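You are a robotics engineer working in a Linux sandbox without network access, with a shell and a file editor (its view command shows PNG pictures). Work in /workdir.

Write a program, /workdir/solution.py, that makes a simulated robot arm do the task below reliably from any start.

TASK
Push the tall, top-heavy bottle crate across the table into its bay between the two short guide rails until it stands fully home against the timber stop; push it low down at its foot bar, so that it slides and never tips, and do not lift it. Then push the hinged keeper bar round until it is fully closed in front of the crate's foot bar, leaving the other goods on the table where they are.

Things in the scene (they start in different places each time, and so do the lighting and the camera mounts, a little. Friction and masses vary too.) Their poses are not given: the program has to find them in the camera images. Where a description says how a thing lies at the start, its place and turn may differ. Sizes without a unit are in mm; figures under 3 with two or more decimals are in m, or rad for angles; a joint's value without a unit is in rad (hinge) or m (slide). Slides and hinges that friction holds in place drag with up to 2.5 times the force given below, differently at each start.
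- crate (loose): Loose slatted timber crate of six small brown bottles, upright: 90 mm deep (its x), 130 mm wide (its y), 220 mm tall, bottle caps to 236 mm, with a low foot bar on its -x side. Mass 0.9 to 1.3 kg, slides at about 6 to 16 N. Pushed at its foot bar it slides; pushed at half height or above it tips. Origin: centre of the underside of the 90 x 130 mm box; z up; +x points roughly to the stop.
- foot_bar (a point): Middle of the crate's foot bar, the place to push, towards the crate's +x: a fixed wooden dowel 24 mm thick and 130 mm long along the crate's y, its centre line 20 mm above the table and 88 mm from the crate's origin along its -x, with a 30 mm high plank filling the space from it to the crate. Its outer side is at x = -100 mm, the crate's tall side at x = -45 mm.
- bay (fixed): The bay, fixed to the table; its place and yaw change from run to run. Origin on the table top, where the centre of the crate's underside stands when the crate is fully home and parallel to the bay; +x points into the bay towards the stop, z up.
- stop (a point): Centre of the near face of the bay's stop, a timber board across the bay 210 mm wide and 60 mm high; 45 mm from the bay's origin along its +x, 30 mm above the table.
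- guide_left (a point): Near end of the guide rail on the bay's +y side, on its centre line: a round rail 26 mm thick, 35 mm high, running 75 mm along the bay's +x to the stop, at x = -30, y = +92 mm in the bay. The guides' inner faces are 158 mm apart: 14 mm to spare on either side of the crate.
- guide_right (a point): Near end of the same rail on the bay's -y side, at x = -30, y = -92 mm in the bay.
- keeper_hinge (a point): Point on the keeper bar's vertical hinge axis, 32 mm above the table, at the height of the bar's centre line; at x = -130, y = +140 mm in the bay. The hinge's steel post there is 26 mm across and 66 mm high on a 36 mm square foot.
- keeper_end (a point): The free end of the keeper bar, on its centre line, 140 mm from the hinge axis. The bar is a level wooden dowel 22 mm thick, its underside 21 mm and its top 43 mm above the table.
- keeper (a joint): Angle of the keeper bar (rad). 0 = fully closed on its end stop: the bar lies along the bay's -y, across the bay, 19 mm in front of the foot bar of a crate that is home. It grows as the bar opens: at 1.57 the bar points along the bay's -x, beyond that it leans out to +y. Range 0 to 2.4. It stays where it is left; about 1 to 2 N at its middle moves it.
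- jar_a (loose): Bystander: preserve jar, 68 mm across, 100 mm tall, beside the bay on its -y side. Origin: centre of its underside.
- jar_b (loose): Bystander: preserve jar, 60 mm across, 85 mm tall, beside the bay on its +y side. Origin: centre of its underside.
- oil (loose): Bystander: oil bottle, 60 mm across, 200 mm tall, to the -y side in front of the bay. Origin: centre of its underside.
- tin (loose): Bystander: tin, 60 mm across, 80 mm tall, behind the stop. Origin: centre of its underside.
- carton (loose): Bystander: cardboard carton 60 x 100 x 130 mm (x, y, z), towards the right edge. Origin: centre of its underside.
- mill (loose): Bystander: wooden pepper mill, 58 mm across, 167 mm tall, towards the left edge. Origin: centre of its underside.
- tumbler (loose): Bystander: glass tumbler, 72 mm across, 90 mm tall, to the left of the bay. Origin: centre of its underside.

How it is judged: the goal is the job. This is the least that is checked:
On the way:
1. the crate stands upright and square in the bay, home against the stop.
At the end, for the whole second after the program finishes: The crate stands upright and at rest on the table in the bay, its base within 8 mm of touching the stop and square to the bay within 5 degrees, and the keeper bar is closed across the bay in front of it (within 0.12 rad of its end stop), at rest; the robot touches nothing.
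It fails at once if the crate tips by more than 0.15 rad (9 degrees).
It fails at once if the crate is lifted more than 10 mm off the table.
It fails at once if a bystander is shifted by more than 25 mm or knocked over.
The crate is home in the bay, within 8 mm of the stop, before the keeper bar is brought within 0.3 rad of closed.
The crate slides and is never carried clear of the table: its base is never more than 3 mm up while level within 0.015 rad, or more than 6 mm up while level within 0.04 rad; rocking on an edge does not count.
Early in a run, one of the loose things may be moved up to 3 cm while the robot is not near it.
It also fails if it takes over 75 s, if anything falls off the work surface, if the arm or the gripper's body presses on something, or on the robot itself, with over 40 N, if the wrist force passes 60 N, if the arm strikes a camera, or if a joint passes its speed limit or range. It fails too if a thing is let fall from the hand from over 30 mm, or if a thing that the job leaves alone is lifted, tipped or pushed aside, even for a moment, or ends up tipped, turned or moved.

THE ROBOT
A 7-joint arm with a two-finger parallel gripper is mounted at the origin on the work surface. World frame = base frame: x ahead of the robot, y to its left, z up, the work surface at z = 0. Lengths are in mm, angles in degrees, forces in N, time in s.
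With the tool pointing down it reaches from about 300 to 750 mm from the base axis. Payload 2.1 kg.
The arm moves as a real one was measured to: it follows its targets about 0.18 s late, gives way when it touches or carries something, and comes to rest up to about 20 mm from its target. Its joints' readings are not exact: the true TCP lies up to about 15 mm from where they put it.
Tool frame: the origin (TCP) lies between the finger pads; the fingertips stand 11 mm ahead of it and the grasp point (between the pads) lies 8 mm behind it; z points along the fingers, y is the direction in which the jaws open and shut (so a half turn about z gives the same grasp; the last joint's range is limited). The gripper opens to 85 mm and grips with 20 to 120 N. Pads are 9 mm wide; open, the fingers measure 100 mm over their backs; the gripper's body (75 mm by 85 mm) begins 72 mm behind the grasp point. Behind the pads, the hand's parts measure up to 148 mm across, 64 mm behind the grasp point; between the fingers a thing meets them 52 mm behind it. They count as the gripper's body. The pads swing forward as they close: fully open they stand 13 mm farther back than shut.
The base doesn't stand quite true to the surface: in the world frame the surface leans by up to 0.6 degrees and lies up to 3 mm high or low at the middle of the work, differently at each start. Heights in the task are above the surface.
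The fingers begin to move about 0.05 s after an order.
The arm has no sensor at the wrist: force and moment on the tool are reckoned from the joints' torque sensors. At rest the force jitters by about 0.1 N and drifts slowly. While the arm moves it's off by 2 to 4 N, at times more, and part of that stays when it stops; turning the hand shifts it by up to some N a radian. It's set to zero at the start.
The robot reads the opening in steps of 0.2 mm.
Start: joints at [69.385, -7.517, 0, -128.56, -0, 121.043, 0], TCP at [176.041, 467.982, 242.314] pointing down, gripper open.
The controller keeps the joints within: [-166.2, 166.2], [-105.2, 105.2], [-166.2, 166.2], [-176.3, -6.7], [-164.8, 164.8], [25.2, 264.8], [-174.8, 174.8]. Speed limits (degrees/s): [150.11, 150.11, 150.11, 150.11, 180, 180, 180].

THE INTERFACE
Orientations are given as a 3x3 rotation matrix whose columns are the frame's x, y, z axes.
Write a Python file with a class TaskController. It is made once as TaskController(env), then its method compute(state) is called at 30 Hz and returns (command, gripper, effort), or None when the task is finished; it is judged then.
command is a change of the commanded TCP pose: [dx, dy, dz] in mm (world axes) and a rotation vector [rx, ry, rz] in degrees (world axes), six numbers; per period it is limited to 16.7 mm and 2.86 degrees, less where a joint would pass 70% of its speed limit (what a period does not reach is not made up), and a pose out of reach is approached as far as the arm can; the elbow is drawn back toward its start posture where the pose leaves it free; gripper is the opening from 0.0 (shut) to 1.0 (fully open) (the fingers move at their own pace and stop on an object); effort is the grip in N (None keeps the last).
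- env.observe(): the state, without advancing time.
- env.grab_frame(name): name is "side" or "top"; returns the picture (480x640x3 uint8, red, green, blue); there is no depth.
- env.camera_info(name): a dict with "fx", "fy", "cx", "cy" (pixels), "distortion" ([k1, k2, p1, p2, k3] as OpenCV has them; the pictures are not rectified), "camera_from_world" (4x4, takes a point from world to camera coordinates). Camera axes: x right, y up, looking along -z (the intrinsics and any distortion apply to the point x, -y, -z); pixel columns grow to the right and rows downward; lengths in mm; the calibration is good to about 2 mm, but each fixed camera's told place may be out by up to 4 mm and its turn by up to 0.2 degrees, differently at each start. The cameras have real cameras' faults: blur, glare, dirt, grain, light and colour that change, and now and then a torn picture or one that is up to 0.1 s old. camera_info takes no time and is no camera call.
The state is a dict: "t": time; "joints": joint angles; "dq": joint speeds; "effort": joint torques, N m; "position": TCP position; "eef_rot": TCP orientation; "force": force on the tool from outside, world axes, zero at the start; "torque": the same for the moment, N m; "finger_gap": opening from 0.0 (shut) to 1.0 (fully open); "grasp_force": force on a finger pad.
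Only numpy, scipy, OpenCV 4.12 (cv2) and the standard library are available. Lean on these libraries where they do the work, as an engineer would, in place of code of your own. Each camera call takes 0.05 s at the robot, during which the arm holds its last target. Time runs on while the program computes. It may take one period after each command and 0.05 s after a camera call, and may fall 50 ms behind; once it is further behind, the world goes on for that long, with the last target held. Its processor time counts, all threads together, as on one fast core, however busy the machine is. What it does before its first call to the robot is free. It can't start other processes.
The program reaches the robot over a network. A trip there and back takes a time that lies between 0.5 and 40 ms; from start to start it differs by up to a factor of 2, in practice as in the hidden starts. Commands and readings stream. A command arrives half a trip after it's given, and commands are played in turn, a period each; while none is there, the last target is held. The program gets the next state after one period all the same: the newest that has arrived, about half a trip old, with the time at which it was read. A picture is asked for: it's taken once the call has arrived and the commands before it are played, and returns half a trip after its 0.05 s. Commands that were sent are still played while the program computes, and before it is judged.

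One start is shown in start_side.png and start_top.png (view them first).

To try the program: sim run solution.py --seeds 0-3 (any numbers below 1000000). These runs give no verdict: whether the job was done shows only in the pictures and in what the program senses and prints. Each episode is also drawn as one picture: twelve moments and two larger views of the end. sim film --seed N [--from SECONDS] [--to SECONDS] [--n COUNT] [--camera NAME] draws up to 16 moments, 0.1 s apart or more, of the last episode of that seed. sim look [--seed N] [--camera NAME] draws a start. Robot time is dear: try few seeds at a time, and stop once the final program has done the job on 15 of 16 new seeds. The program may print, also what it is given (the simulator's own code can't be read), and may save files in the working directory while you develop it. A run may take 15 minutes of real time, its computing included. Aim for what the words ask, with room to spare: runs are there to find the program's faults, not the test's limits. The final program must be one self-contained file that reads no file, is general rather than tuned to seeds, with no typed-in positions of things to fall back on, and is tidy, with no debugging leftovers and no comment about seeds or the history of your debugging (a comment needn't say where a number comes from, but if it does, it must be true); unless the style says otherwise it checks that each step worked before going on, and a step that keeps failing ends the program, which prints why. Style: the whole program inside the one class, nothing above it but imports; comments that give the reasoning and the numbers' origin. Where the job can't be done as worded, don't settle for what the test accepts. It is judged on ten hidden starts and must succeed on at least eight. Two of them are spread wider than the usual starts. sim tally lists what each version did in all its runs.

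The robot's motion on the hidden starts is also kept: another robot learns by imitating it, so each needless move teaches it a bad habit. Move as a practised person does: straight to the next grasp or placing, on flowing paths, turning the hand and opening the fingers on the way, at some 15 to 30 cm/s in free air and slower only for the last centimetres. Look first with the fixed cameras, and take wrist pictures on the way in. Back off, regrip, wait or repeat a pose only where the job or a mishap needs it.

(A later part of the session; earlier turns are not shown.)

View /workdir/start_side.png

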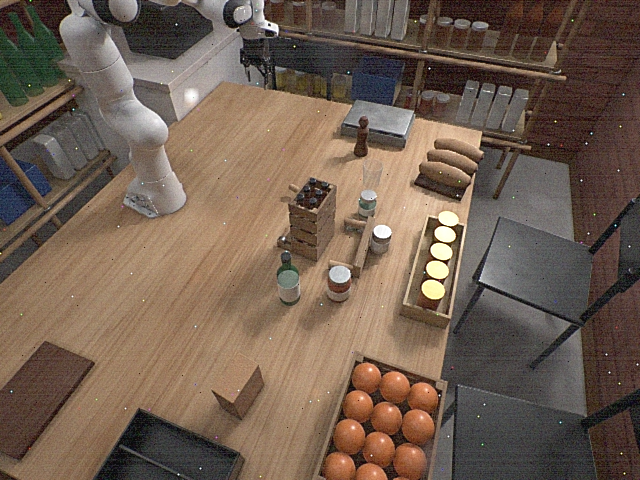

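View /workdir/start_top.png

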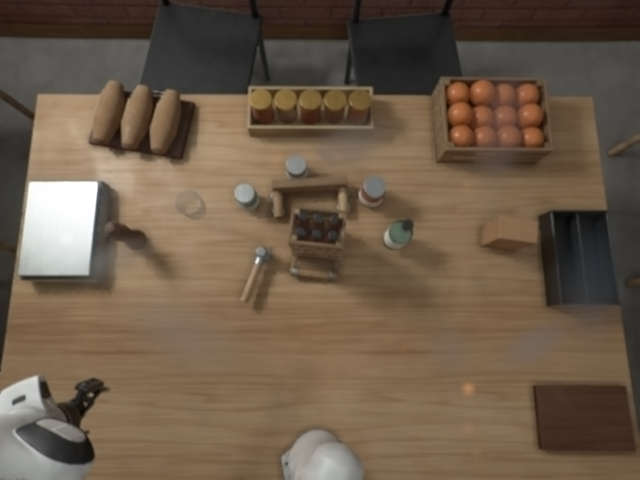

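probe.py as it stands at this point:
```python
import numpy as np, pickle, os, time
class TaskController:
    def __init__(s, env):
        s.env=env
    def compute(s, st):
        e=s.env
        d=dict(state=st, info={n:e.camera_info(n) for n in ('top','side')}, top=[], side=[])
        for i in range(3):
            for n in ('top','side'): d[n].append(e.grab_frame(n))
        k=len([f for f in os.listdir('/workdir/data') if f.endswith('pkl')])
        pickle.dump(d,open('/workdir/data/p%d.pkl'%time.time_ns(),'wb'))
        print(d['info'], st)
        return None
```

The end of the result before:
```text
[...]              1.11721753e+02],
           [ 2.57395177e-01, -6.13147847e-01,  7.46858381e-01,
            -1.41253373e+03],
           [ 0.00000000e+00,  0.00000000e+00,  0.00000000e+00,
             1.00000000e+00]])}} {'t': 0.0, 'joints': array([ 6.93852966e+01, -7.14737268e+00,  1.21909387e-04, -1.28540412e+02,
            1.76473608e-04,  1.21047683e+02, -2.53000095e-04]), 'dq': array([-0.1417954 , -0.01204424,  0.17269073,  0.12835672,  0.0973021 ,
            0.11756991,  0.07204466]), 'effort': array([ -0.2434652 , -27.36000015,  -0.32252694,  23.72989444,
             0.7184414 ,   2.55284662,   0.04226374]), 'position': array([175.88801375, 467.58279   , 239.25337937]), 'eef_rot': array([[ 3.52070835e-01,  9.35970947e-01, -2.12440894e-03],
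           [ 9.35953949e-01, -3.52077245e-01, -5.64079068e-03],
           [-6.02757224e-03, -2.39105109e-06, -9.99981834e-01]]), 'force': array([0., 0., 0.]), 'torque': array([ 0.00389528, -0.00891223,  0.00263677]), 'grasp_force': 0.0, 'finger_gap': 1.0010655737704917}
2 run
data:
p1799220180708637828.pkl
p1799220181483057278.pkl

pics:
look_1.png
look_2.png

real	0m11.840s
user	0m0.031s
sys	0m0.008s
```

```bash
cd /workdir; sed -i '/print(d/d' probe.py; sim run probe.py --seeds 2-15 | grep -c ran; python3 - <<'E'
import glob,os,pickle,cv2,numpy as np
for i,f in enumerate(sorted(glob.glob('data/p*.pkl'))): os.rename(f,'data/s%d.pkl'%i)
for n,sl in (('top',np.s_[110:350,180:460]),('side',np.s_[120:360,200:480])):
    ims=[cv2.resize(pickle.load(open('data/s%d.pkl'%i,'rb'))[n][0][sl][...,::-1],None,fx=1.7,fy=1.7,interpolation=cv2.INTER_CUBIC) for i in range(16)]
    cv2.imwrite(n+'.png',np.vstack([np.hstack(ims[r*4:r*4+4]) for r in range(4)]))
E
```

View /workdir/top.png

View /workdir/side.png

```text
14
```

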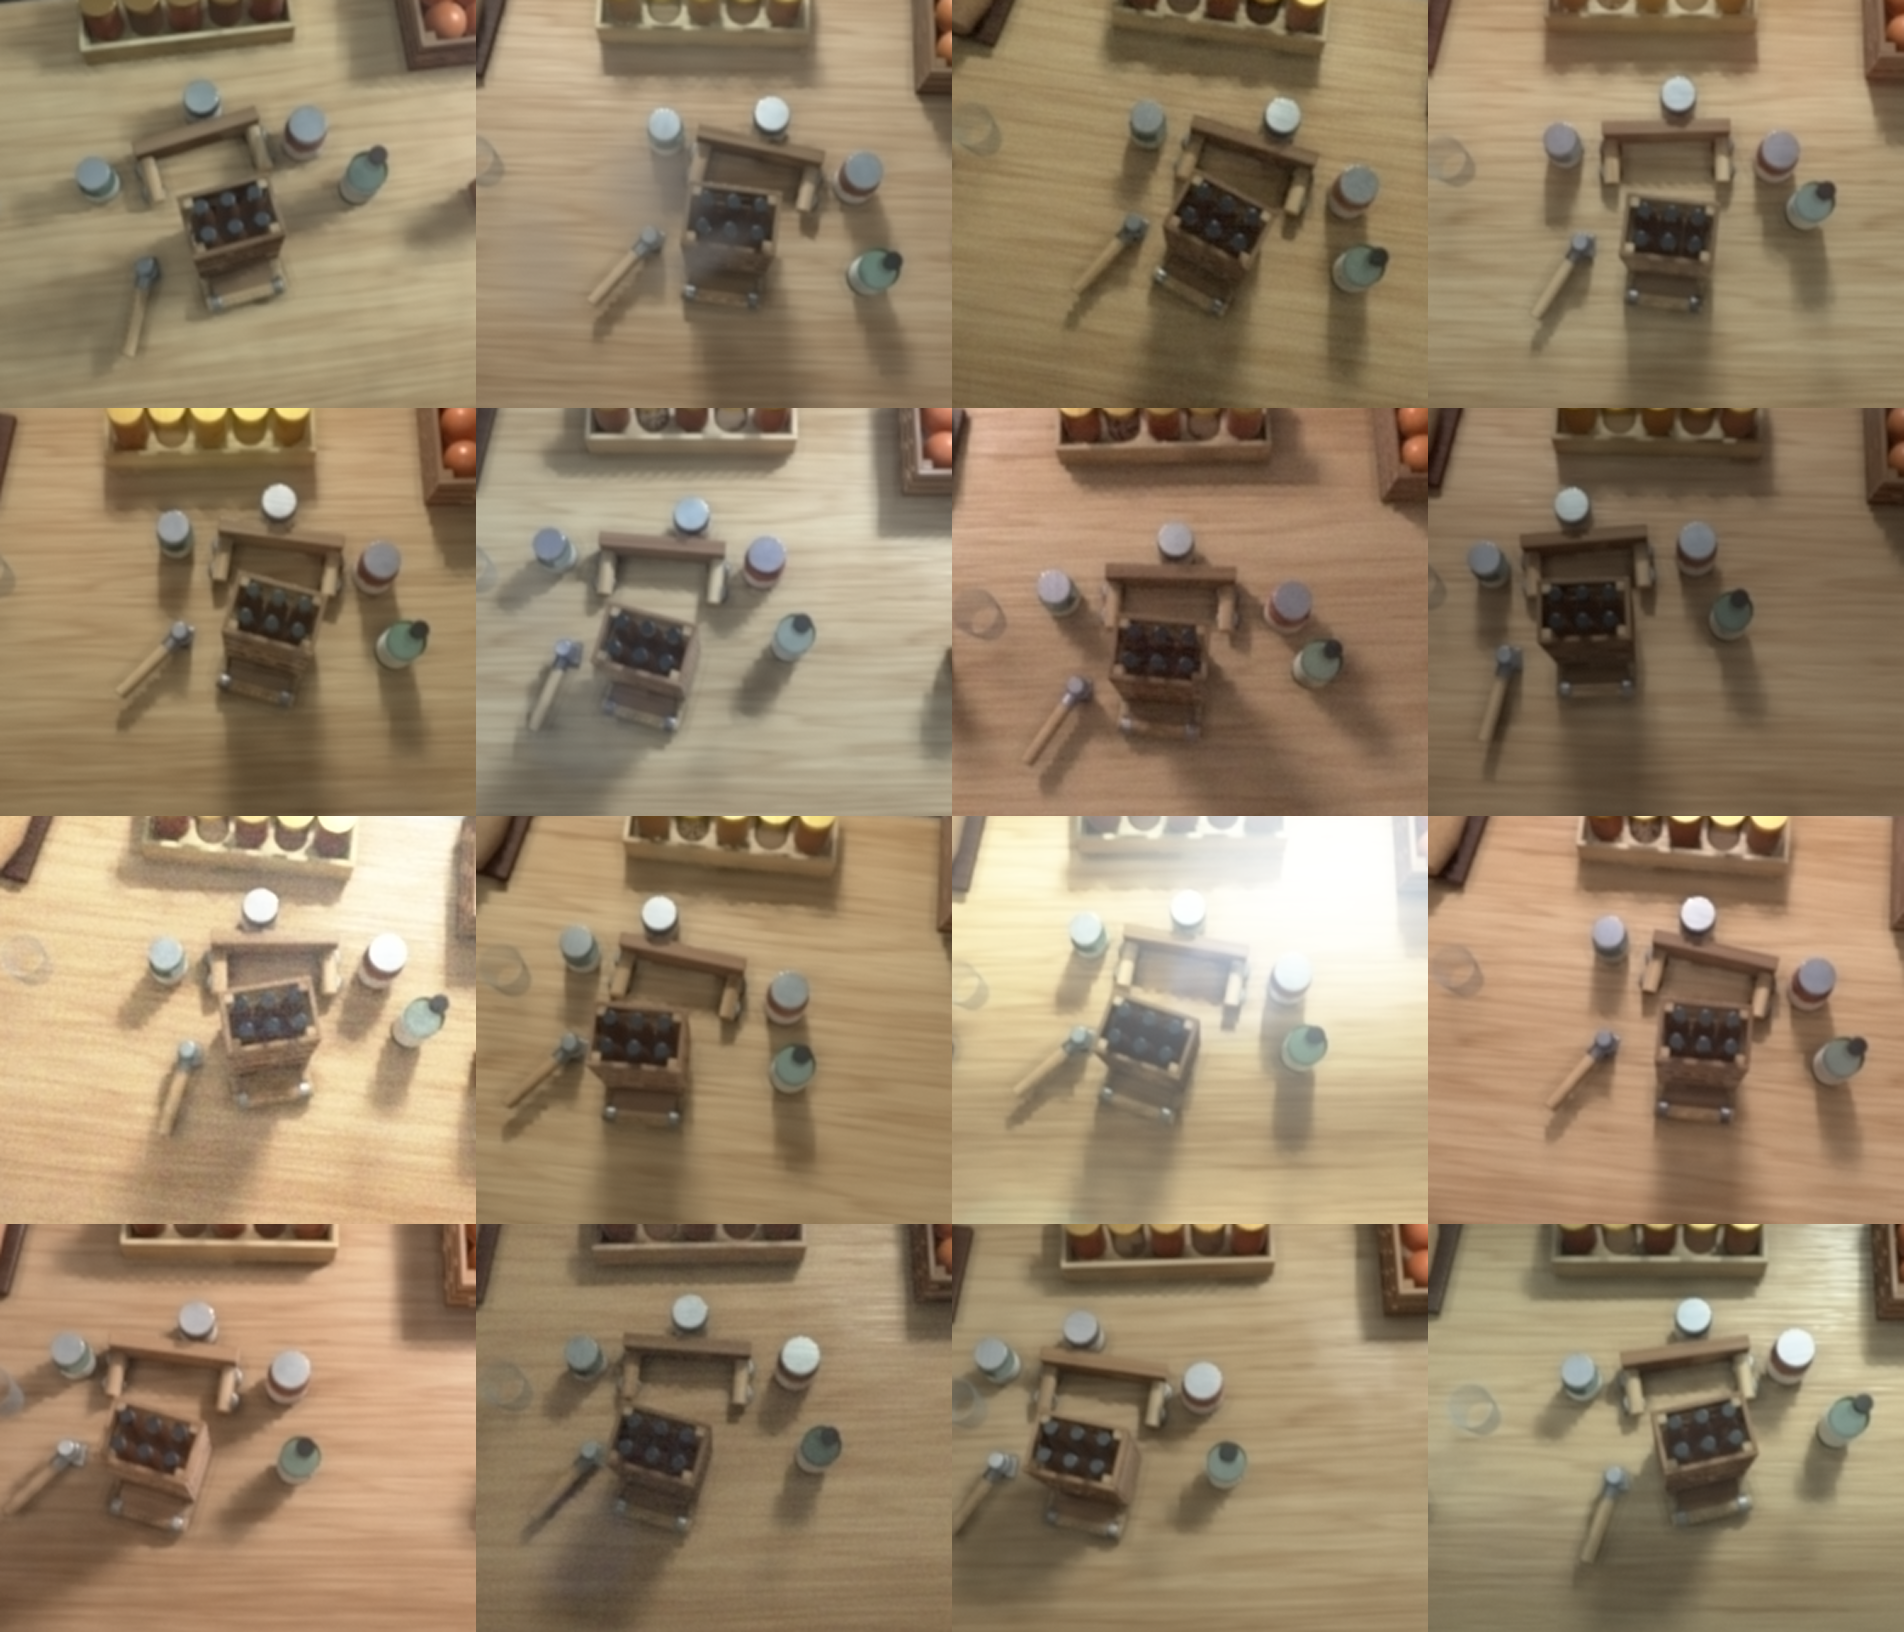

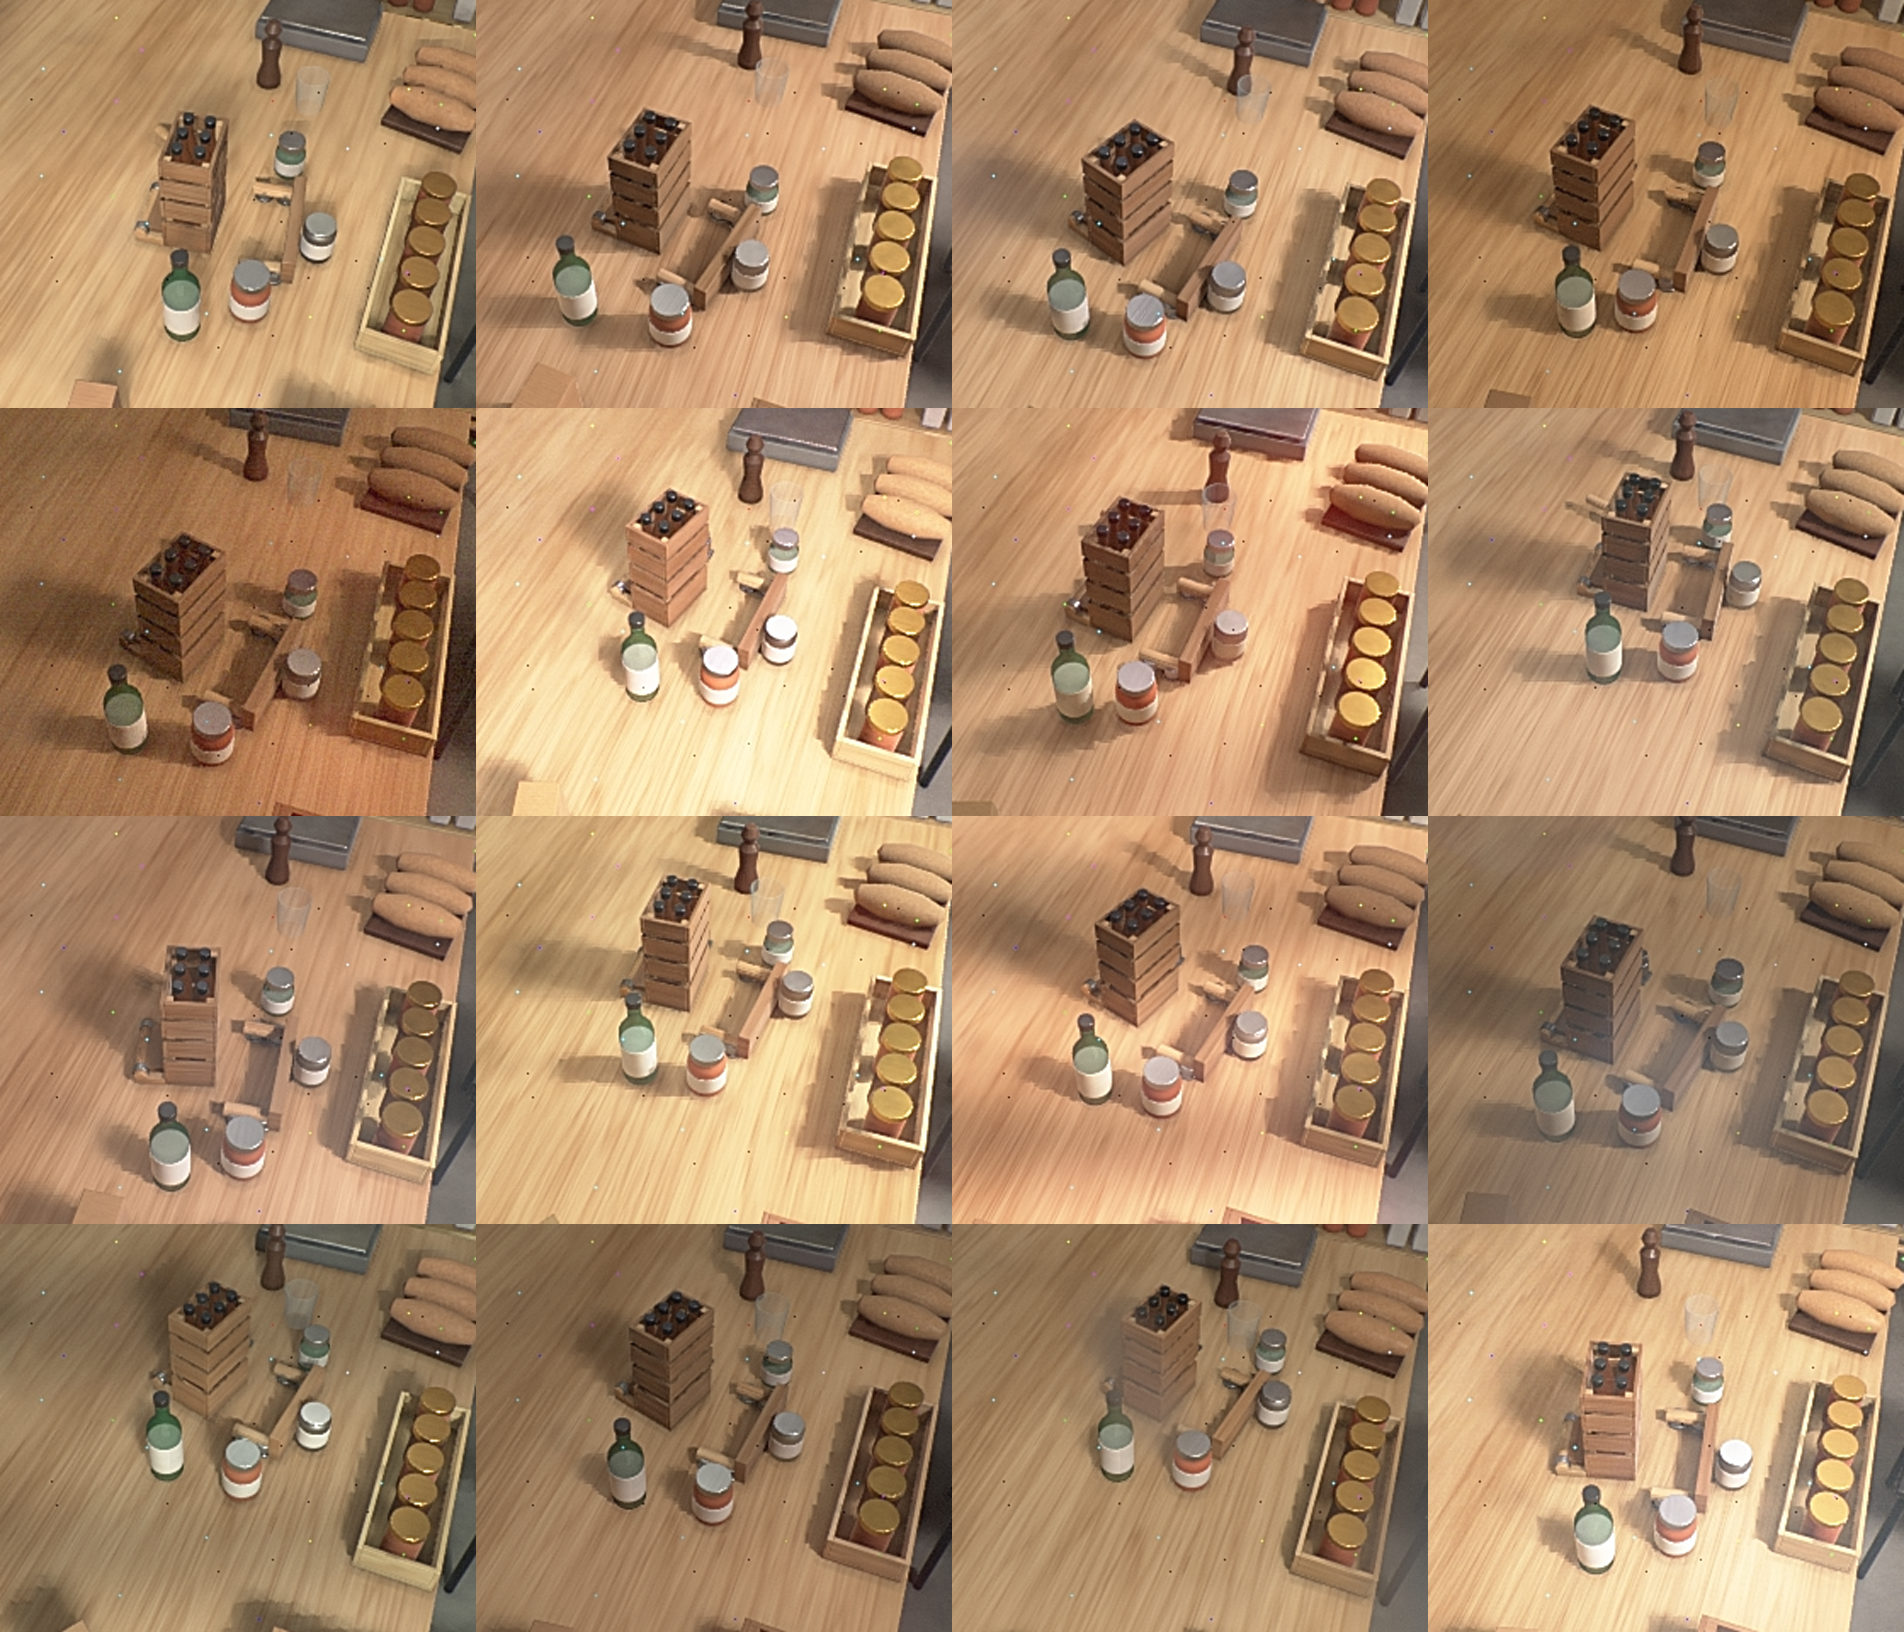

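```bash
cd /workdir; cat > v0.py <<'E'
import pickle,cv2,numpy as np
D=[pickle.load(open('data/s%d.pkl'%i,'rb')) for i in range(16)]
def proj(ci,P):
    T=ci['camera_from_world'];q=(P@T[:3,:3].T+T[:3,3])*[1,-1,-1]
    x,y=q[...,0]/q[...,2],q[...,1]/q[...,2];k1,k2,p1,p2,k3=ci['distortion'];r=x*x+y*y;f=1+r*(k1+r*(k2+r*k3))
    return np.stack([ci['fx']*(x*f+2*p1*x*y+p2*(r+2*x*x))+ci['cx'],ci['fy']*(y*f+p1*(r+2*y*y)+2*p2*x*y)+ci['cy']],-1)
def ortho(im,ci,pose,xs,ys,z):
    X,Y=np.meshgrid(xs,ys,indexing='ij');c,s=np.cos(pose[2]),np.sin(pose[2])
    P=np.stack([pose[0]+c*X-s*Y,pose[1]+s*X+c*Y,X*0+z],-1)
    return cv2.remap(im,proj(ci,P).astype('f4'),None,cv2.INTER_CUBIC)
if __name__=='__main__':
  for n in ('top','side'): print(n,np.round([np.linalg.inv(d['info'][n]['camera_from_world'])[:3,3] for d in D]).tolist())
  acc={'top':0,'side':0};R=[]
  for d in D:
    out=[]
    for n in ('top','side'):
        im=np.mean(d[n],0).astype('f4');xs=np.arange(350,750,2.);ys=np.arange(-250,250,2.)
        o=np.log(ortho(im,d['info'][n],(0,0,0),xs,ys,232)+10)
        f=o[...,2]
        best=(-1,)
        for a in np.radians(np.arange(-30,31,1.5)):
            X,Y=np.meshgrid(np.arange(-70,71,2.),np.arange(-80,81,2.),indexing='ij');u=np.cos(a)*X+np.sin(a)*Y;v=-np.sin(a)*X+np.cos(a)*Y
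            ins=(abs(u)<36)&(abs(v)<56);cap=np.hypot(abs(u)-19,np.minimum(abs(v),abs(abs(v)-38)))<9;box=(abs(u)<45)&(abs(v)<65)
            t=np.where(ins&~cap,0,1.).astype('f4');t=cv2.GaussianBlur(t,(0,0),1.2)
            r=cv2.matchTemplate(f,t,cv2.TM_CCOEFF_NORMED,mask=box.astype('f4'));_,m,_,l=cv2.minMaxLoc(r)
            if m>best[0]:best=(m,xs[l[1]+35],ys[l[0]+40],a)
        out.append(best)
        o=ortho(im,d['info'][n],best[1:],np.arange(130,-170,-.5),np.arange(120,-120,-.5),232);acc[n]=acc[n]+o/o.mean()*110/16
    print(np.round(out,2).tolist());R.append(out)
  pickle.dump(R,open('R.pkl','wb'))
  cv2.imwrite('z.png',cv2.resize(np.hstack([acc['top'],acc['side']])[...,::-1],None,fx=2,fy=2))
E
python3 v0.py
```

View /workdir/z.png

```text
top [[351.0, 11.0, 1169.0], [339.0, -17.0, 1187.0], [335.0, -26.0, 1166.0], [354.0, -25.0, 1196.0], [364.0, -17.0, 1197.0], [344.0, -21.0, 1199.0], [345.0, -8.0, 1169.0], [344.0, 6.0, 1201.0], [361.0, -12.0, 1184.0], [321.0, -19.0, 1176.0], [348.0, -5.0, 1198.0], [344.0, -20.0, 1191.0], [341.0, 9.0, 1173.0], [371.0, -3.0, 1196.0], [366.0, -31.0, 1190.0], [364.0, 8.0, 1175.0]]
side [[868.0, -753.0, 974.0], [844.0, -756.0, 979.0], [843.0, -750.0, 979.0], [852.0, -745.0, 971.0], [843.0, -739.0, 977.0], [852.0, -762.0, 986.0], [853.0, -731.0, 965.0], [873.0, -731.0, 973.0], [843.0, -727.0, 980.0], [832.0, -766.0, 970.0], [856.0, -761.0, 984.0], [861.0, -733.0, 969.0], [856.0, -727.0, 1000.0], [873.0, -753.0, 981.0], [862.0, -756.0, 968.0], [833.0, -756.0, 993.0]]
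[[0.74, 548.0, -8.0, 0.16], [0.43, 548.0, -12.0, 0.24]]
[[0.64, 538.0, -34.0, -0.08], [0.48, 542.0, -36.0, 0.0]]
[[0.66, 534.0, -28.0, -0.34], [0.49, 420.0, -170.0, 0.0]]
[[0.69, 506.0, -20.0, -0.13], [0.49, 518.0, -26.0, -0.1]]
[[0.7, 574.0, -70.0, -0.29], [0.51, 582.0, -76.0, -0.29]]
[[0.7, 510.0, 74.0, -0.29], [0.46, 516.0, 76.0, -0.18]]
[[0.69, 518.0, 26.0, -0.13], [0.49, 526.0, 32.0, -0.1]]
[[0.67, 558.0, 112.0, 0.08], [0.49, 570.0, 102.0, 0.1]]
[[0.65, 584.0, -38.0, 0.29], [0.54, 584.0, -38.0, 0.29]]
[[0.72, 522.0, 108.0, 0.0], [0.51, 442.0, -112.0, 0.0]]
[[0.59, 520.0, 70.0, -0.37], [0.48, 532.0, 62.0, -0.29]]
[[0.67, 546.0, -40.0, 0.0], [0.49, 552.0, -36.0, 0.0]]
[[0.73, 526.0, 122.0, -0.29], [0.47, 420.0, 154.0, 0.0]]
[[0.74, 536.0, 80.0, -0.29], [0.47, 536.0, 78.0, -0.24]]
[[0.8, 548.0, 144.0, -0.24], [0.52, 558.0, 138.0, -0.21]]
[[0.78, 568.0, -40.0, 0.24], [0.52, 574.0, -52.0, 0.24]]
[ WARN:0@10.007] global loadsave.cpp:1063 imwrite_ Unsupported depth image for selected encoder is fallbacked to CV_8U.
```

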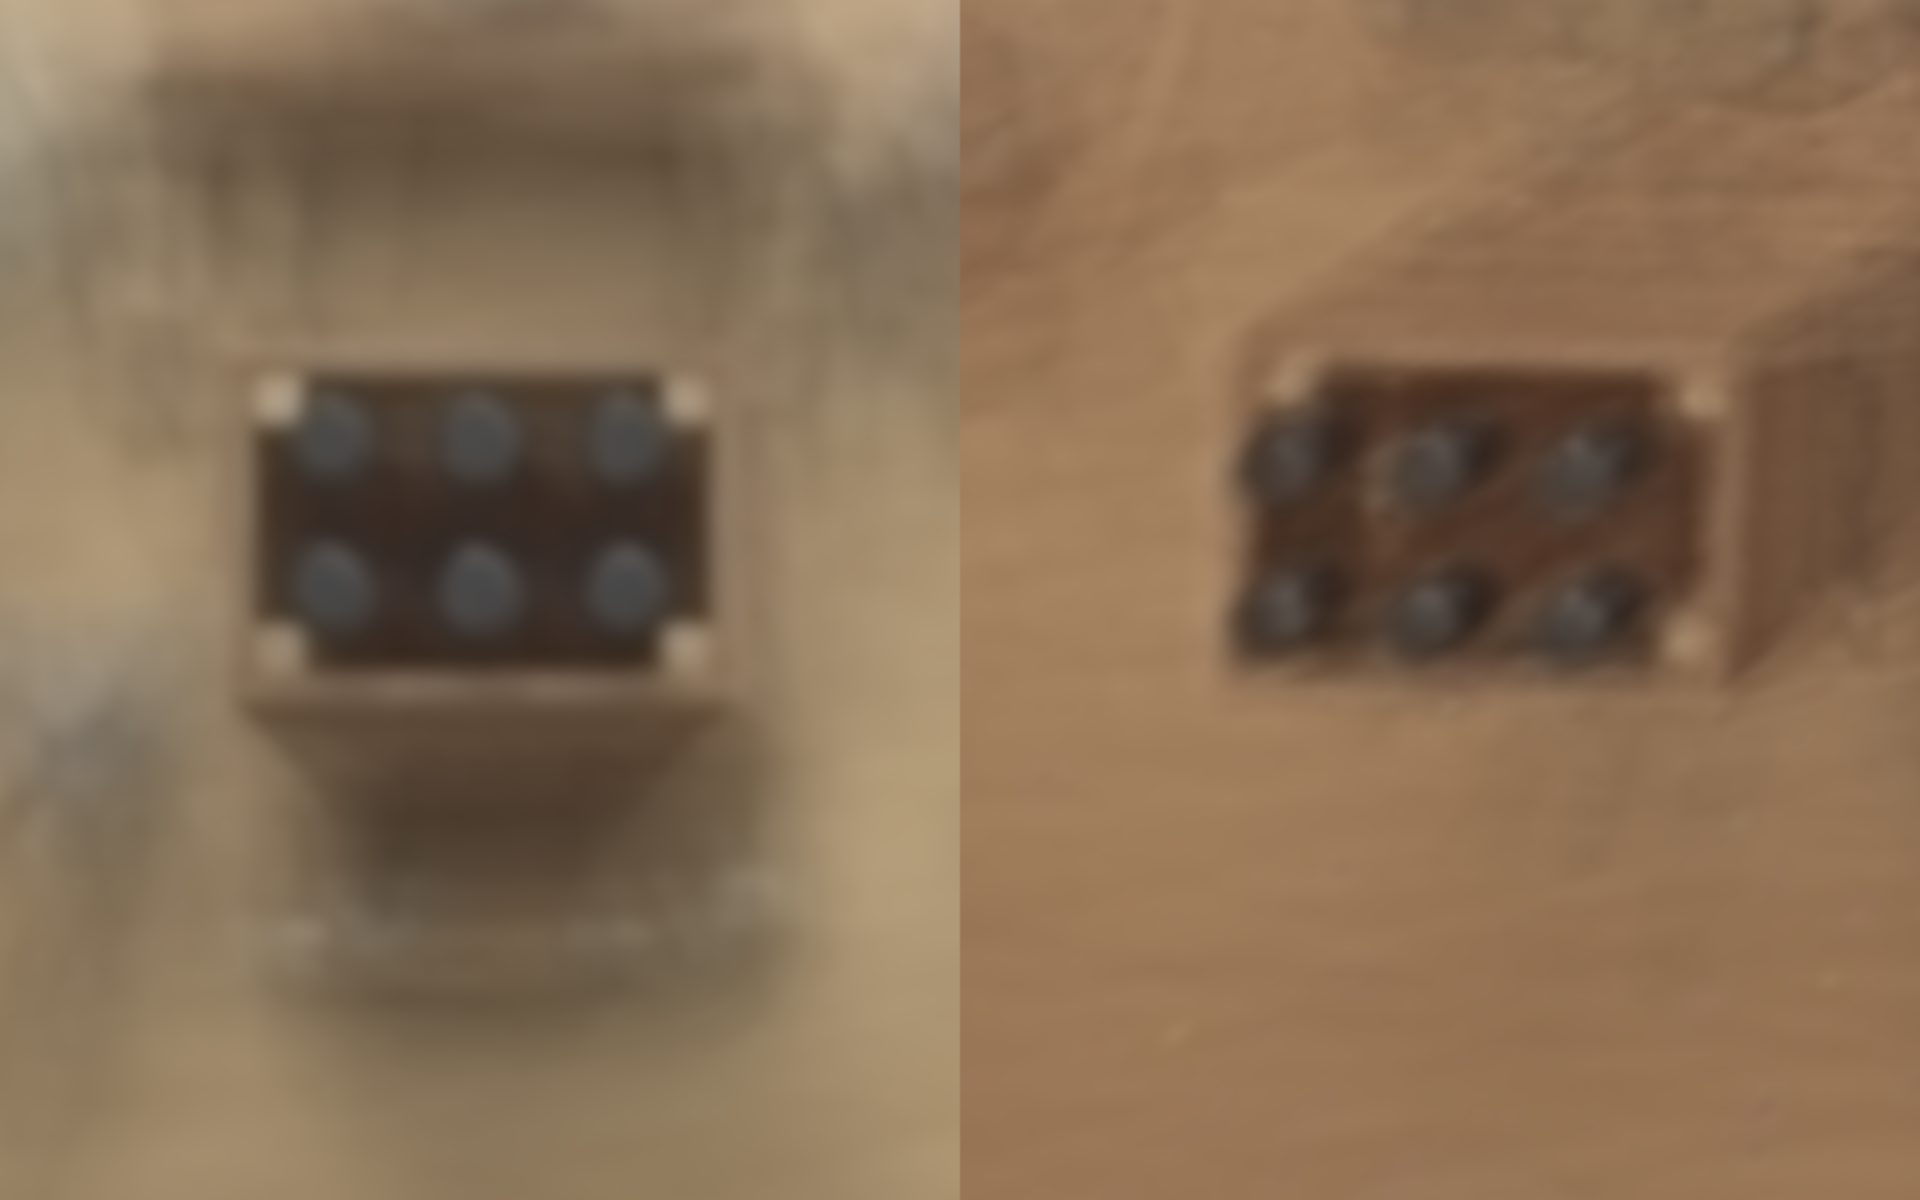

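```bash
cd /workdir; cat > vis.py <<'E'
import cv2
import numpy as np
from scipy.spatial.transform import Rotation


class Vision:
    CAMERAS = ("top", "side")
    MAP_ORIGIN, MAP_SIZE, MAP_STEP = np.array([150.0, -500.0]), (400, 600), 2.0
    CRATE_BOX = ((-45, -65, 0), (45, 65, 220))
    PLANK_BOX = ((-88, -65, 0), (-45, 65, 30))
    STOP_BOX = ((45, -105, 0), (65, 105, 60))
    HINGE = np.array([-130.0, 140.0])

    def setup(self, infos):
        self.eye, self.lookup = {}, {}
        for name in self.CAMERAS:
            info = infos[name]
            pose = np.asarray(info["camera_from_world"])
            self.eye[name] = np.linalg.inv(pose)[:3, 3]
            flip = np.diag([1.0, -1, -1])
            K = np.array([[info["fx"], 0, info["cx"]], [0, info["fy"], info["cy"]], [0, 0, 1]])
            s = self.MAP_STEP
            cell = np.array([[0, s, self.MAP_ORIGIN[0]], [s, 0, self.MAP_ORIGIN[1]], [0, 0, 1]])
            H = flip @ pose[:3, [0, 1, 3]] @ cell
            self.lookup[name] = cv2.initUndistortRectifyMap(
                K, np.asarray(info["distortion"], float), np.linalg.inv(H), np.eye(3), self.MAP_SIZE[::-1], cv2.CV_32FC1)

    def table_map(self, name, frame):
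        rgb = cv2.remap(frame, *self.lookup[name], cv2.INTER_CUBIC, borderMode=cv2.BORDER_REPLICATE)
        log = cv2.log(cv2.GaussianBlur(rgb.astype(np.float32), (0, 0), 0.8) + 20)
        return cv2.transform(log, np.float32([[0.33, 0.34, 0.33], [1, 0, -1], [0.5, -1, 0.5]]))

    @staticmethod
    def place(pose, points):
        c, s = np.cos(pose[2]), np.sin(pose[2])
        out = np.array(points, float)
        out[..., :2] = out[..., :2] @ [[c, s], [-s, c]] + pose[:2]
        return out

    @staticmethod
    def local(pose, points):
        c, s = np.cos(pose[2]), np.sin(pose[2])
        out = np.array(points, float)
        out[..., :2] = (out[..., :2] - pose[:2]) @ [[c, -s], [s, c]]
        return out

    @staticmethod
    def line(a, b):
        a, b = np.asarray(a, float), np.asarray(b, float)
        ends = np.linspace(a, b, max(1, round(np.linalg.norm(b - a) / 25)) + 1)
        return list(zip(ends[:-1], ends[1:]))

    def rim(self, lo, hi, z):
        c = [(lo[0], lo[1], z), (hi[0], lo[1], z), (hi[0], hi[1], z), (lo[0], hi[1], z)]
        return [e for i in range(4) for e in self.line(c[i - 1], c[i])]

    def box(self, lo, hi):
        uprights = [e for x in (lo[0], hi[0]) for y in (lo[1], hi[1]) for e in self.line((x, y, lo[2]), (x, y, hi[2]))]
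        return self.rim(lo, hi, lo[2]) + self.rim(lo, hi, hi[2]) + uprights

    def rod(self, a, b, radius, eye):
        a, b = np.asarray(a, float), np.asarray(b, float)
        side = np.cross(b - a, eye - a)
        side *= radius / np.linalg.norm(side)
        return self.line(a + side, b + side) + self.line(a - side, b - side) + [(p - side, p + side) for p in (a, b)]

    @staticmethod
    def ring(x, y, z, radius, n):
        p = [np.array([x + radius * np.cos(a), y + radius * np.sin(a), z]) for a in np.arange(n) * 2 * np.pi / n]
        return [(p[i - 1], p[i]) for i in range(n)]

    def crate_edges(self, eye):
        edges = self.box(*self.CRATE_BOX) + self.rod((-88, -65, 20), (-88, 65, 20), 12, eye)
        for s in (-1, 1):
            edges += self.line((37 * s, -45, 220), (37 * s, 45, 220)) + self.line((-25, 57 * s, 220), (25, 57 * s, 220))
            for y in (-37, 0, 37):
                edges += self.ring(18.5 * s, y, 236, 10.5, 5)
        return edges

    def bay_edges(self, eye):
        edges = self.box(*self.STOP_BOX) + self.ring(*self.HINGE, 66, 14, 8)
        for y in (-92, 92):
            edges += self.rod((-30, y, 22), (45, y, 22), 13, eye)
        return edges

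    def keeper_edges(self, eye):
        return self.rod((20, 0, 32), (140, 0, 32), 11, eye)

    def hidden(self, points, eye, pose, box):
        p, e = self.local(pose, points), self.local(pose, eye)
        with np.errstate(divide="ignore", invalid="ignore"):
            t0, t1 = (np.add(box[0], 0.5) - p) / (e - p), (np.add(box[1], -0.5) - p) / (e - p)
        return np.maximum(np.minimum(t0, t1).max(-1), 0) < np.maximum(t0, t1).min(-1)

    def visible(self, name, model, pose, solids):
        eye = self.eye[name]
        edges = np.array(model(self.local(pose, eye)))
        middle = self.place(pose, edges.mean(1))
        for at, box in solids:
            keep = ~self.hidden(middle, eye, at, box)
            edges, middle = edges[keep], middle[keep]
        return edges

    def contrast(self, name, image, edges, yaw, places, reach=2.5):
        eye = self.eye[name]
        along = np.array([1, 3, 5])[:, None, None] / 6
        p = self.place((0, 0, yaw), edges[:, 0] + along * (edges[:, 1] - edges[:, 0]))
        k = (eye[2] / (eye[2] - p[..., 2:]))
        q = eye[:2] + k * (p[..., :2] + places.mean(0) - eye[:2])
        normal = (q[2] - q[0])[:, ::-1] * [1, -1]
        normal *= reach / (np.linalg.norm(normal, axis=1, keepdims=True) + 1e-9)
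        q = ((np.stack([q + normal, q - normal]) - self.MAP_ORIGIN) / self.MAP_STEP).astype(np.float32)
        shift = ((places - places.mean(0)) / self.MAP_STEP).astype(np.float32)
        k = np.stack([k, k]).astype(np.float32).reshape(-1, 1)
        row, col = (q[..., i].reshape(-1, 1) + k * shift[:, i] for i in (0, 1))
        v = cv2.remap(image, col, row, cv2.INTER_LINEAR, borderMode=cv2.BORDER_REPLICATE).reshape(2, 3, len(edges), -1, 3)
        step = (v[0] - v[1]).sum(0)
        return (np.einsum("epc,epc->ep", step, step) ** 0.25).sum(0)

    def search(self, maps, model, solids, pose, span, step, turn, turn_step, reach=2.5):
        n = np.arange(-round(span / step), round(span / step) + 1) * step
        places = pose[:2] + np.stack(np.meshgrid(n, n), -1).reshape(-1, 2)
        yaws = pose[2] + np.radians(np.arange(-round(turn / turn_step), round(turn / turn_step) + 1) * turn_step)
        total = 0
        for name, image in maps.items():
            edges = self.visible(name, model, pose, solids)
            if len(edges):
                total = total + np.array([self.contrast(name, image, edges, yaw, places, reach) for yaw in yaws])
        i, j = np.unravel_index(total.argmax(), total.shape)
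        return np.array([*places[j], yaws[i]]), (total.max() - total.mean()) / (total.std() + 1e-9)

    def spot_crate(self, maps):
        step, total = 4.0, 0
        n = np.arange(-20, 21) * step
        grid = np.stack(np.meshgrid(n, n, indexing="ij"), -1)
        origin, size = np.array([250.0, -400.0]), (200, 140)
        levels = []
        for name, image in maps.items():
            eye = self.eye[name]
            k = eye[2] / (eye[2] - 222)
            o = (eye[:2] + k * (origin - eye[:2]) - self.MAP_ORIGIN) / self.MAP_STEP
            s = k * step / self.MAP_STEP
            levels.append(cv2.warpAffine(cv2.blur(image[..., 0], (3, 3)), np.array([[s, 0, o[1]], [0, s, o[0]]]), size,
                                         flags=cv2.INTER_LINEAR | cv2.WARP_INVERSE_MAP, borderMode=cv2.BORDER_REPLICATE))
        yaws = np.radians(np.arange(-42, 43, 6))
        scores = []
        for yaw in yaws:
            u, v = np.abs(self.local((0, 0, yaw), grid)).transpose(2, 0, 1)
            dark = (u < 37) & (v < 57) & ((u < 25) | (v < 45))
            rim = (u < 49) & (v < 69) & ~dark
            kernel = np.float32(rim / rim.sum() - dark / dark.sum())
            a, b = (np.maximum(cv2.matchTemplate(l, kernel, cv2.TM_CCOEFF_NORMED), 0) for l in levels)
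            scores.append(a + b)
        scores = np.array(scores)
        i, r, c = np.unravel_index(scores.argmax(), scores.shape)
        return np.array([*(origin + step * (np.array([r, c]) + 20)), yaws[i]]), scores.max()
E
cat > t1.py <<'E'
from v0 import *; from vis import *; import time
cv2.setNumThreads(1)
V=Vision();T={'top':[],'side':[]};res=[]
for d in D:
    t0=time.process_time()
    V.setup(d['info']);m={n:V.table_map(n,d[n][0]) for n in V.CAMERAS}
    c,s=V.spot_crate(m);t1=time.process_time();c0=c
    sol=lambda c:[(c,V.CRATE_BOX),(c,V.PLANK_BOX)]
    c,z=V.search(m,V.crate_edges,sol(c),c,16,4,12,3,3.5)
    cs={n:V.search({n:m[n]},V.crate_edges,sol(c),c,8,1,4,1)[0] for n in m};t2=time.process_time()
    b=np.array([c[0]+150,c[1],0])
    b,zb=V.search(m,V.bay_edges,sol(c)+[(b,V.STOP_BOX)],b,90,6,33,3,4)
    t3=time.process_time()
    bs={n:V.search({n:m[n]},V.bay_edges,sol(c)+[(b,V.STOP_BOX)],b,8,1,4,1)[0] for n in m}
    b=bs['top'];k=np.array([*V.place(b,V.HINGE),b[2]-np.pi/2-1.9])
    k,zk=V.search({'top':m['top']},V.keeper_edges,sol(c),k,0,1,45,1)
    f=lambda p:np.round([p[0],p[1],np.degrees(p[2])],1)
    print('%.2f %.1f %.1f %.1f'%(s,z,zb,zk),f(c0-c),'dc',f(cs['side']-cs['top']),'db',f(bs['side']-bs['top']),'bay',f(b),'rel',f([*V.local(b,cs['top'][:2]),cs['top'][2]-b[2]]),'k %.2f'%(b[2]-np.pi/2-k[2]),np.round(np.diff([t0,t1,t2,t3]),2))
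    res.append((cs,bs,k))
    for n,(r0,c0) in (('top',(110,180)),('side',(120,200))):
        im=cv2.resize(d[n][0][r0:r0+240,c0:c0+280,::-1],None,fx=1.7,fy=1.7,interpolation=cv2.INTER_CUBIC)
        for mod,p in ((V.crate_edges,cs[n]),(V.bay_edges,bs[n]),(V.keeper_edges,k)):
            for e in V.visible(n,mod,p,sol(cs[n])+[(bs[n],V.STOP_BOX)]):
                q=((proj(d['info'][n],V.place(p,e))-[c0,r0]+.5)*1.7-.5)*16
                cv2.line(im,*q.astype(int).tolist(),(0,255,0),1,cv2.LINE_AA,4)
        T[n].append(im)
pickle.dump(res,open('R.pkl','wb'))
for n in T: cv2.imwrite(n+'.png',np.vstack([np.hstack(T[n][r*4:r*4+4]) for r in range(4)]))
E
python3 t1.py
```

View /workdir/top.png

```text
0.95 4.2 4.5 2.2 [ 0. -4. -3.] dc [ 3. -8.  1.] db [  1. -10.   0.] bay [672.  20.  11.] rel [-126.9   -2.8   -3. ] k 2.02 [0.06 0.07 0.37]
1.06 5.3 5.7 2.3 [0. 0. 0.] dc [-2. -2.  1.] db [-1. -1.  0.] bay [641. -70. -11.] rel [-107.    15.9    4. ] k 2.07 [0.05 0.06 0.23]
1.03 4.5 5.4 2.4 [0. 0. 0.] dc [4. 0. 0.] db [ 6.  2. -1.] bay [650. -57.  -9.] rel [-115.8    9.   -11. ] k 2.00 [0.04 0.07 0.23]
1.14 4.2 6.5 2.2 [-4.  4.  6.] dc [ 6. -2.  0.] db [5. 2. 0.] bay [646. -13.   2.] rel [-138.2   -3.2   -8. ] k 2.18 [0.04 0.07 0.23]
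1.10 5.8 6.6 2.4 [0. 0. 0.] dc [ 0. -2. -1.] db [3. 0. 0.] bay [690. -86. -10.] rel [-114.1   -3.9   -6. ] k 2.18 [0.05 0.07 0.23]
1.15 5.0 5.4 2.5 [ 4.  0. -3.] dc [ 1. -3.  1.] db [0. 1. 1.] bay [650.  70.  -5.] rel [-139.2   -4.1  -11. ] k 1.92 [0.05 0.08 0.38]
1.01 4.5 4.3 2.8 [0. 0. 0.] dc [-1.  5.  1.] db [2. 6. 0.] bay [620.  15.  -3.] rel [-99.4   4.8  -5. ] k 2.11 [0.05 0.07 0.24]
1.06 4.3 5.8 2.1 [ 0.  0. -3.] dc [ 1. -4. -1.] db [ 2. -3.  0.] bay [663. 128.   6.] rel [-104.2   -6.1   -2. ] k 1.87 [0.05 0.07 0.24]
1.14 4.4 6.4 2.6 [4. 0. 3.] dc [-5. -4. -1.] db [-4. -1. -1.] bay [698. -44.   7.] rel [-109.4   19.5    9. ] k 1.90 [0.04 0.07 0.25]
1.18 4.3 6.1 2.6 [ 0.  4. -3.] dc [-2.  2. -1.] db [-1.  4.  0.] bay [651.  82.  -6.] rel [-129.1   13.6    8. ] k 2.06 [0.04 0.07 0.25]
0.96 4.3 5.4 2.6 [0. 0. 0.] dc [ 6. -2.  0.] db [ 6. -2.  1.] bay [650.  27. -11.] rel [-134.5   15.6   -8. ] k 2.28 [0.05 0.07 0.37]
1.03 4.7 6.4 2.5 [0. 0. 0.] dc [1. 4. 0.] db [6. 4. 0.] bay [668. -42.  -8.] rel [-117.1  -14.4    8. ] k 2.09 [0.05 0.07 0.24]
1.24 4.2 4.8 2.6 [0. 0. 0.] dc [-1. -5.  0.] db [-3. -4.  0.] bay [658. 119.  -7.] rel [-128.6  -10.8   -9. ] k 2.21 [0.05 0.07 0.24]
1.02 4.3 4.7 2.0 [0. 4. 0.] dc [-6. -2.  0.] db [-5. -3.  0.] bay [672.  50.  -5.] rel [-137.1   18.1  -12. ] k 2.23 [0.05 0.07 0.23]
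1.18 5.1 5.0 2.6 [0. 0. 3.] dc [ 2. -5.  0.] db [ 3. -2.  0.] bay [668. 139. -10.] rel [-118.1  -15.7   -4. ] k 2.07 [0.05 0.07 0.24]
1.08 3.9 5.8 2.6 [ 4. -4.  0.] dc [ 0. -8. -1.] db [ 0. -7.  0.] bay [683. -27.   9.] rel [-115.6    5.2    5. ] k 2.06 [0.05 0.08 0.37]
```

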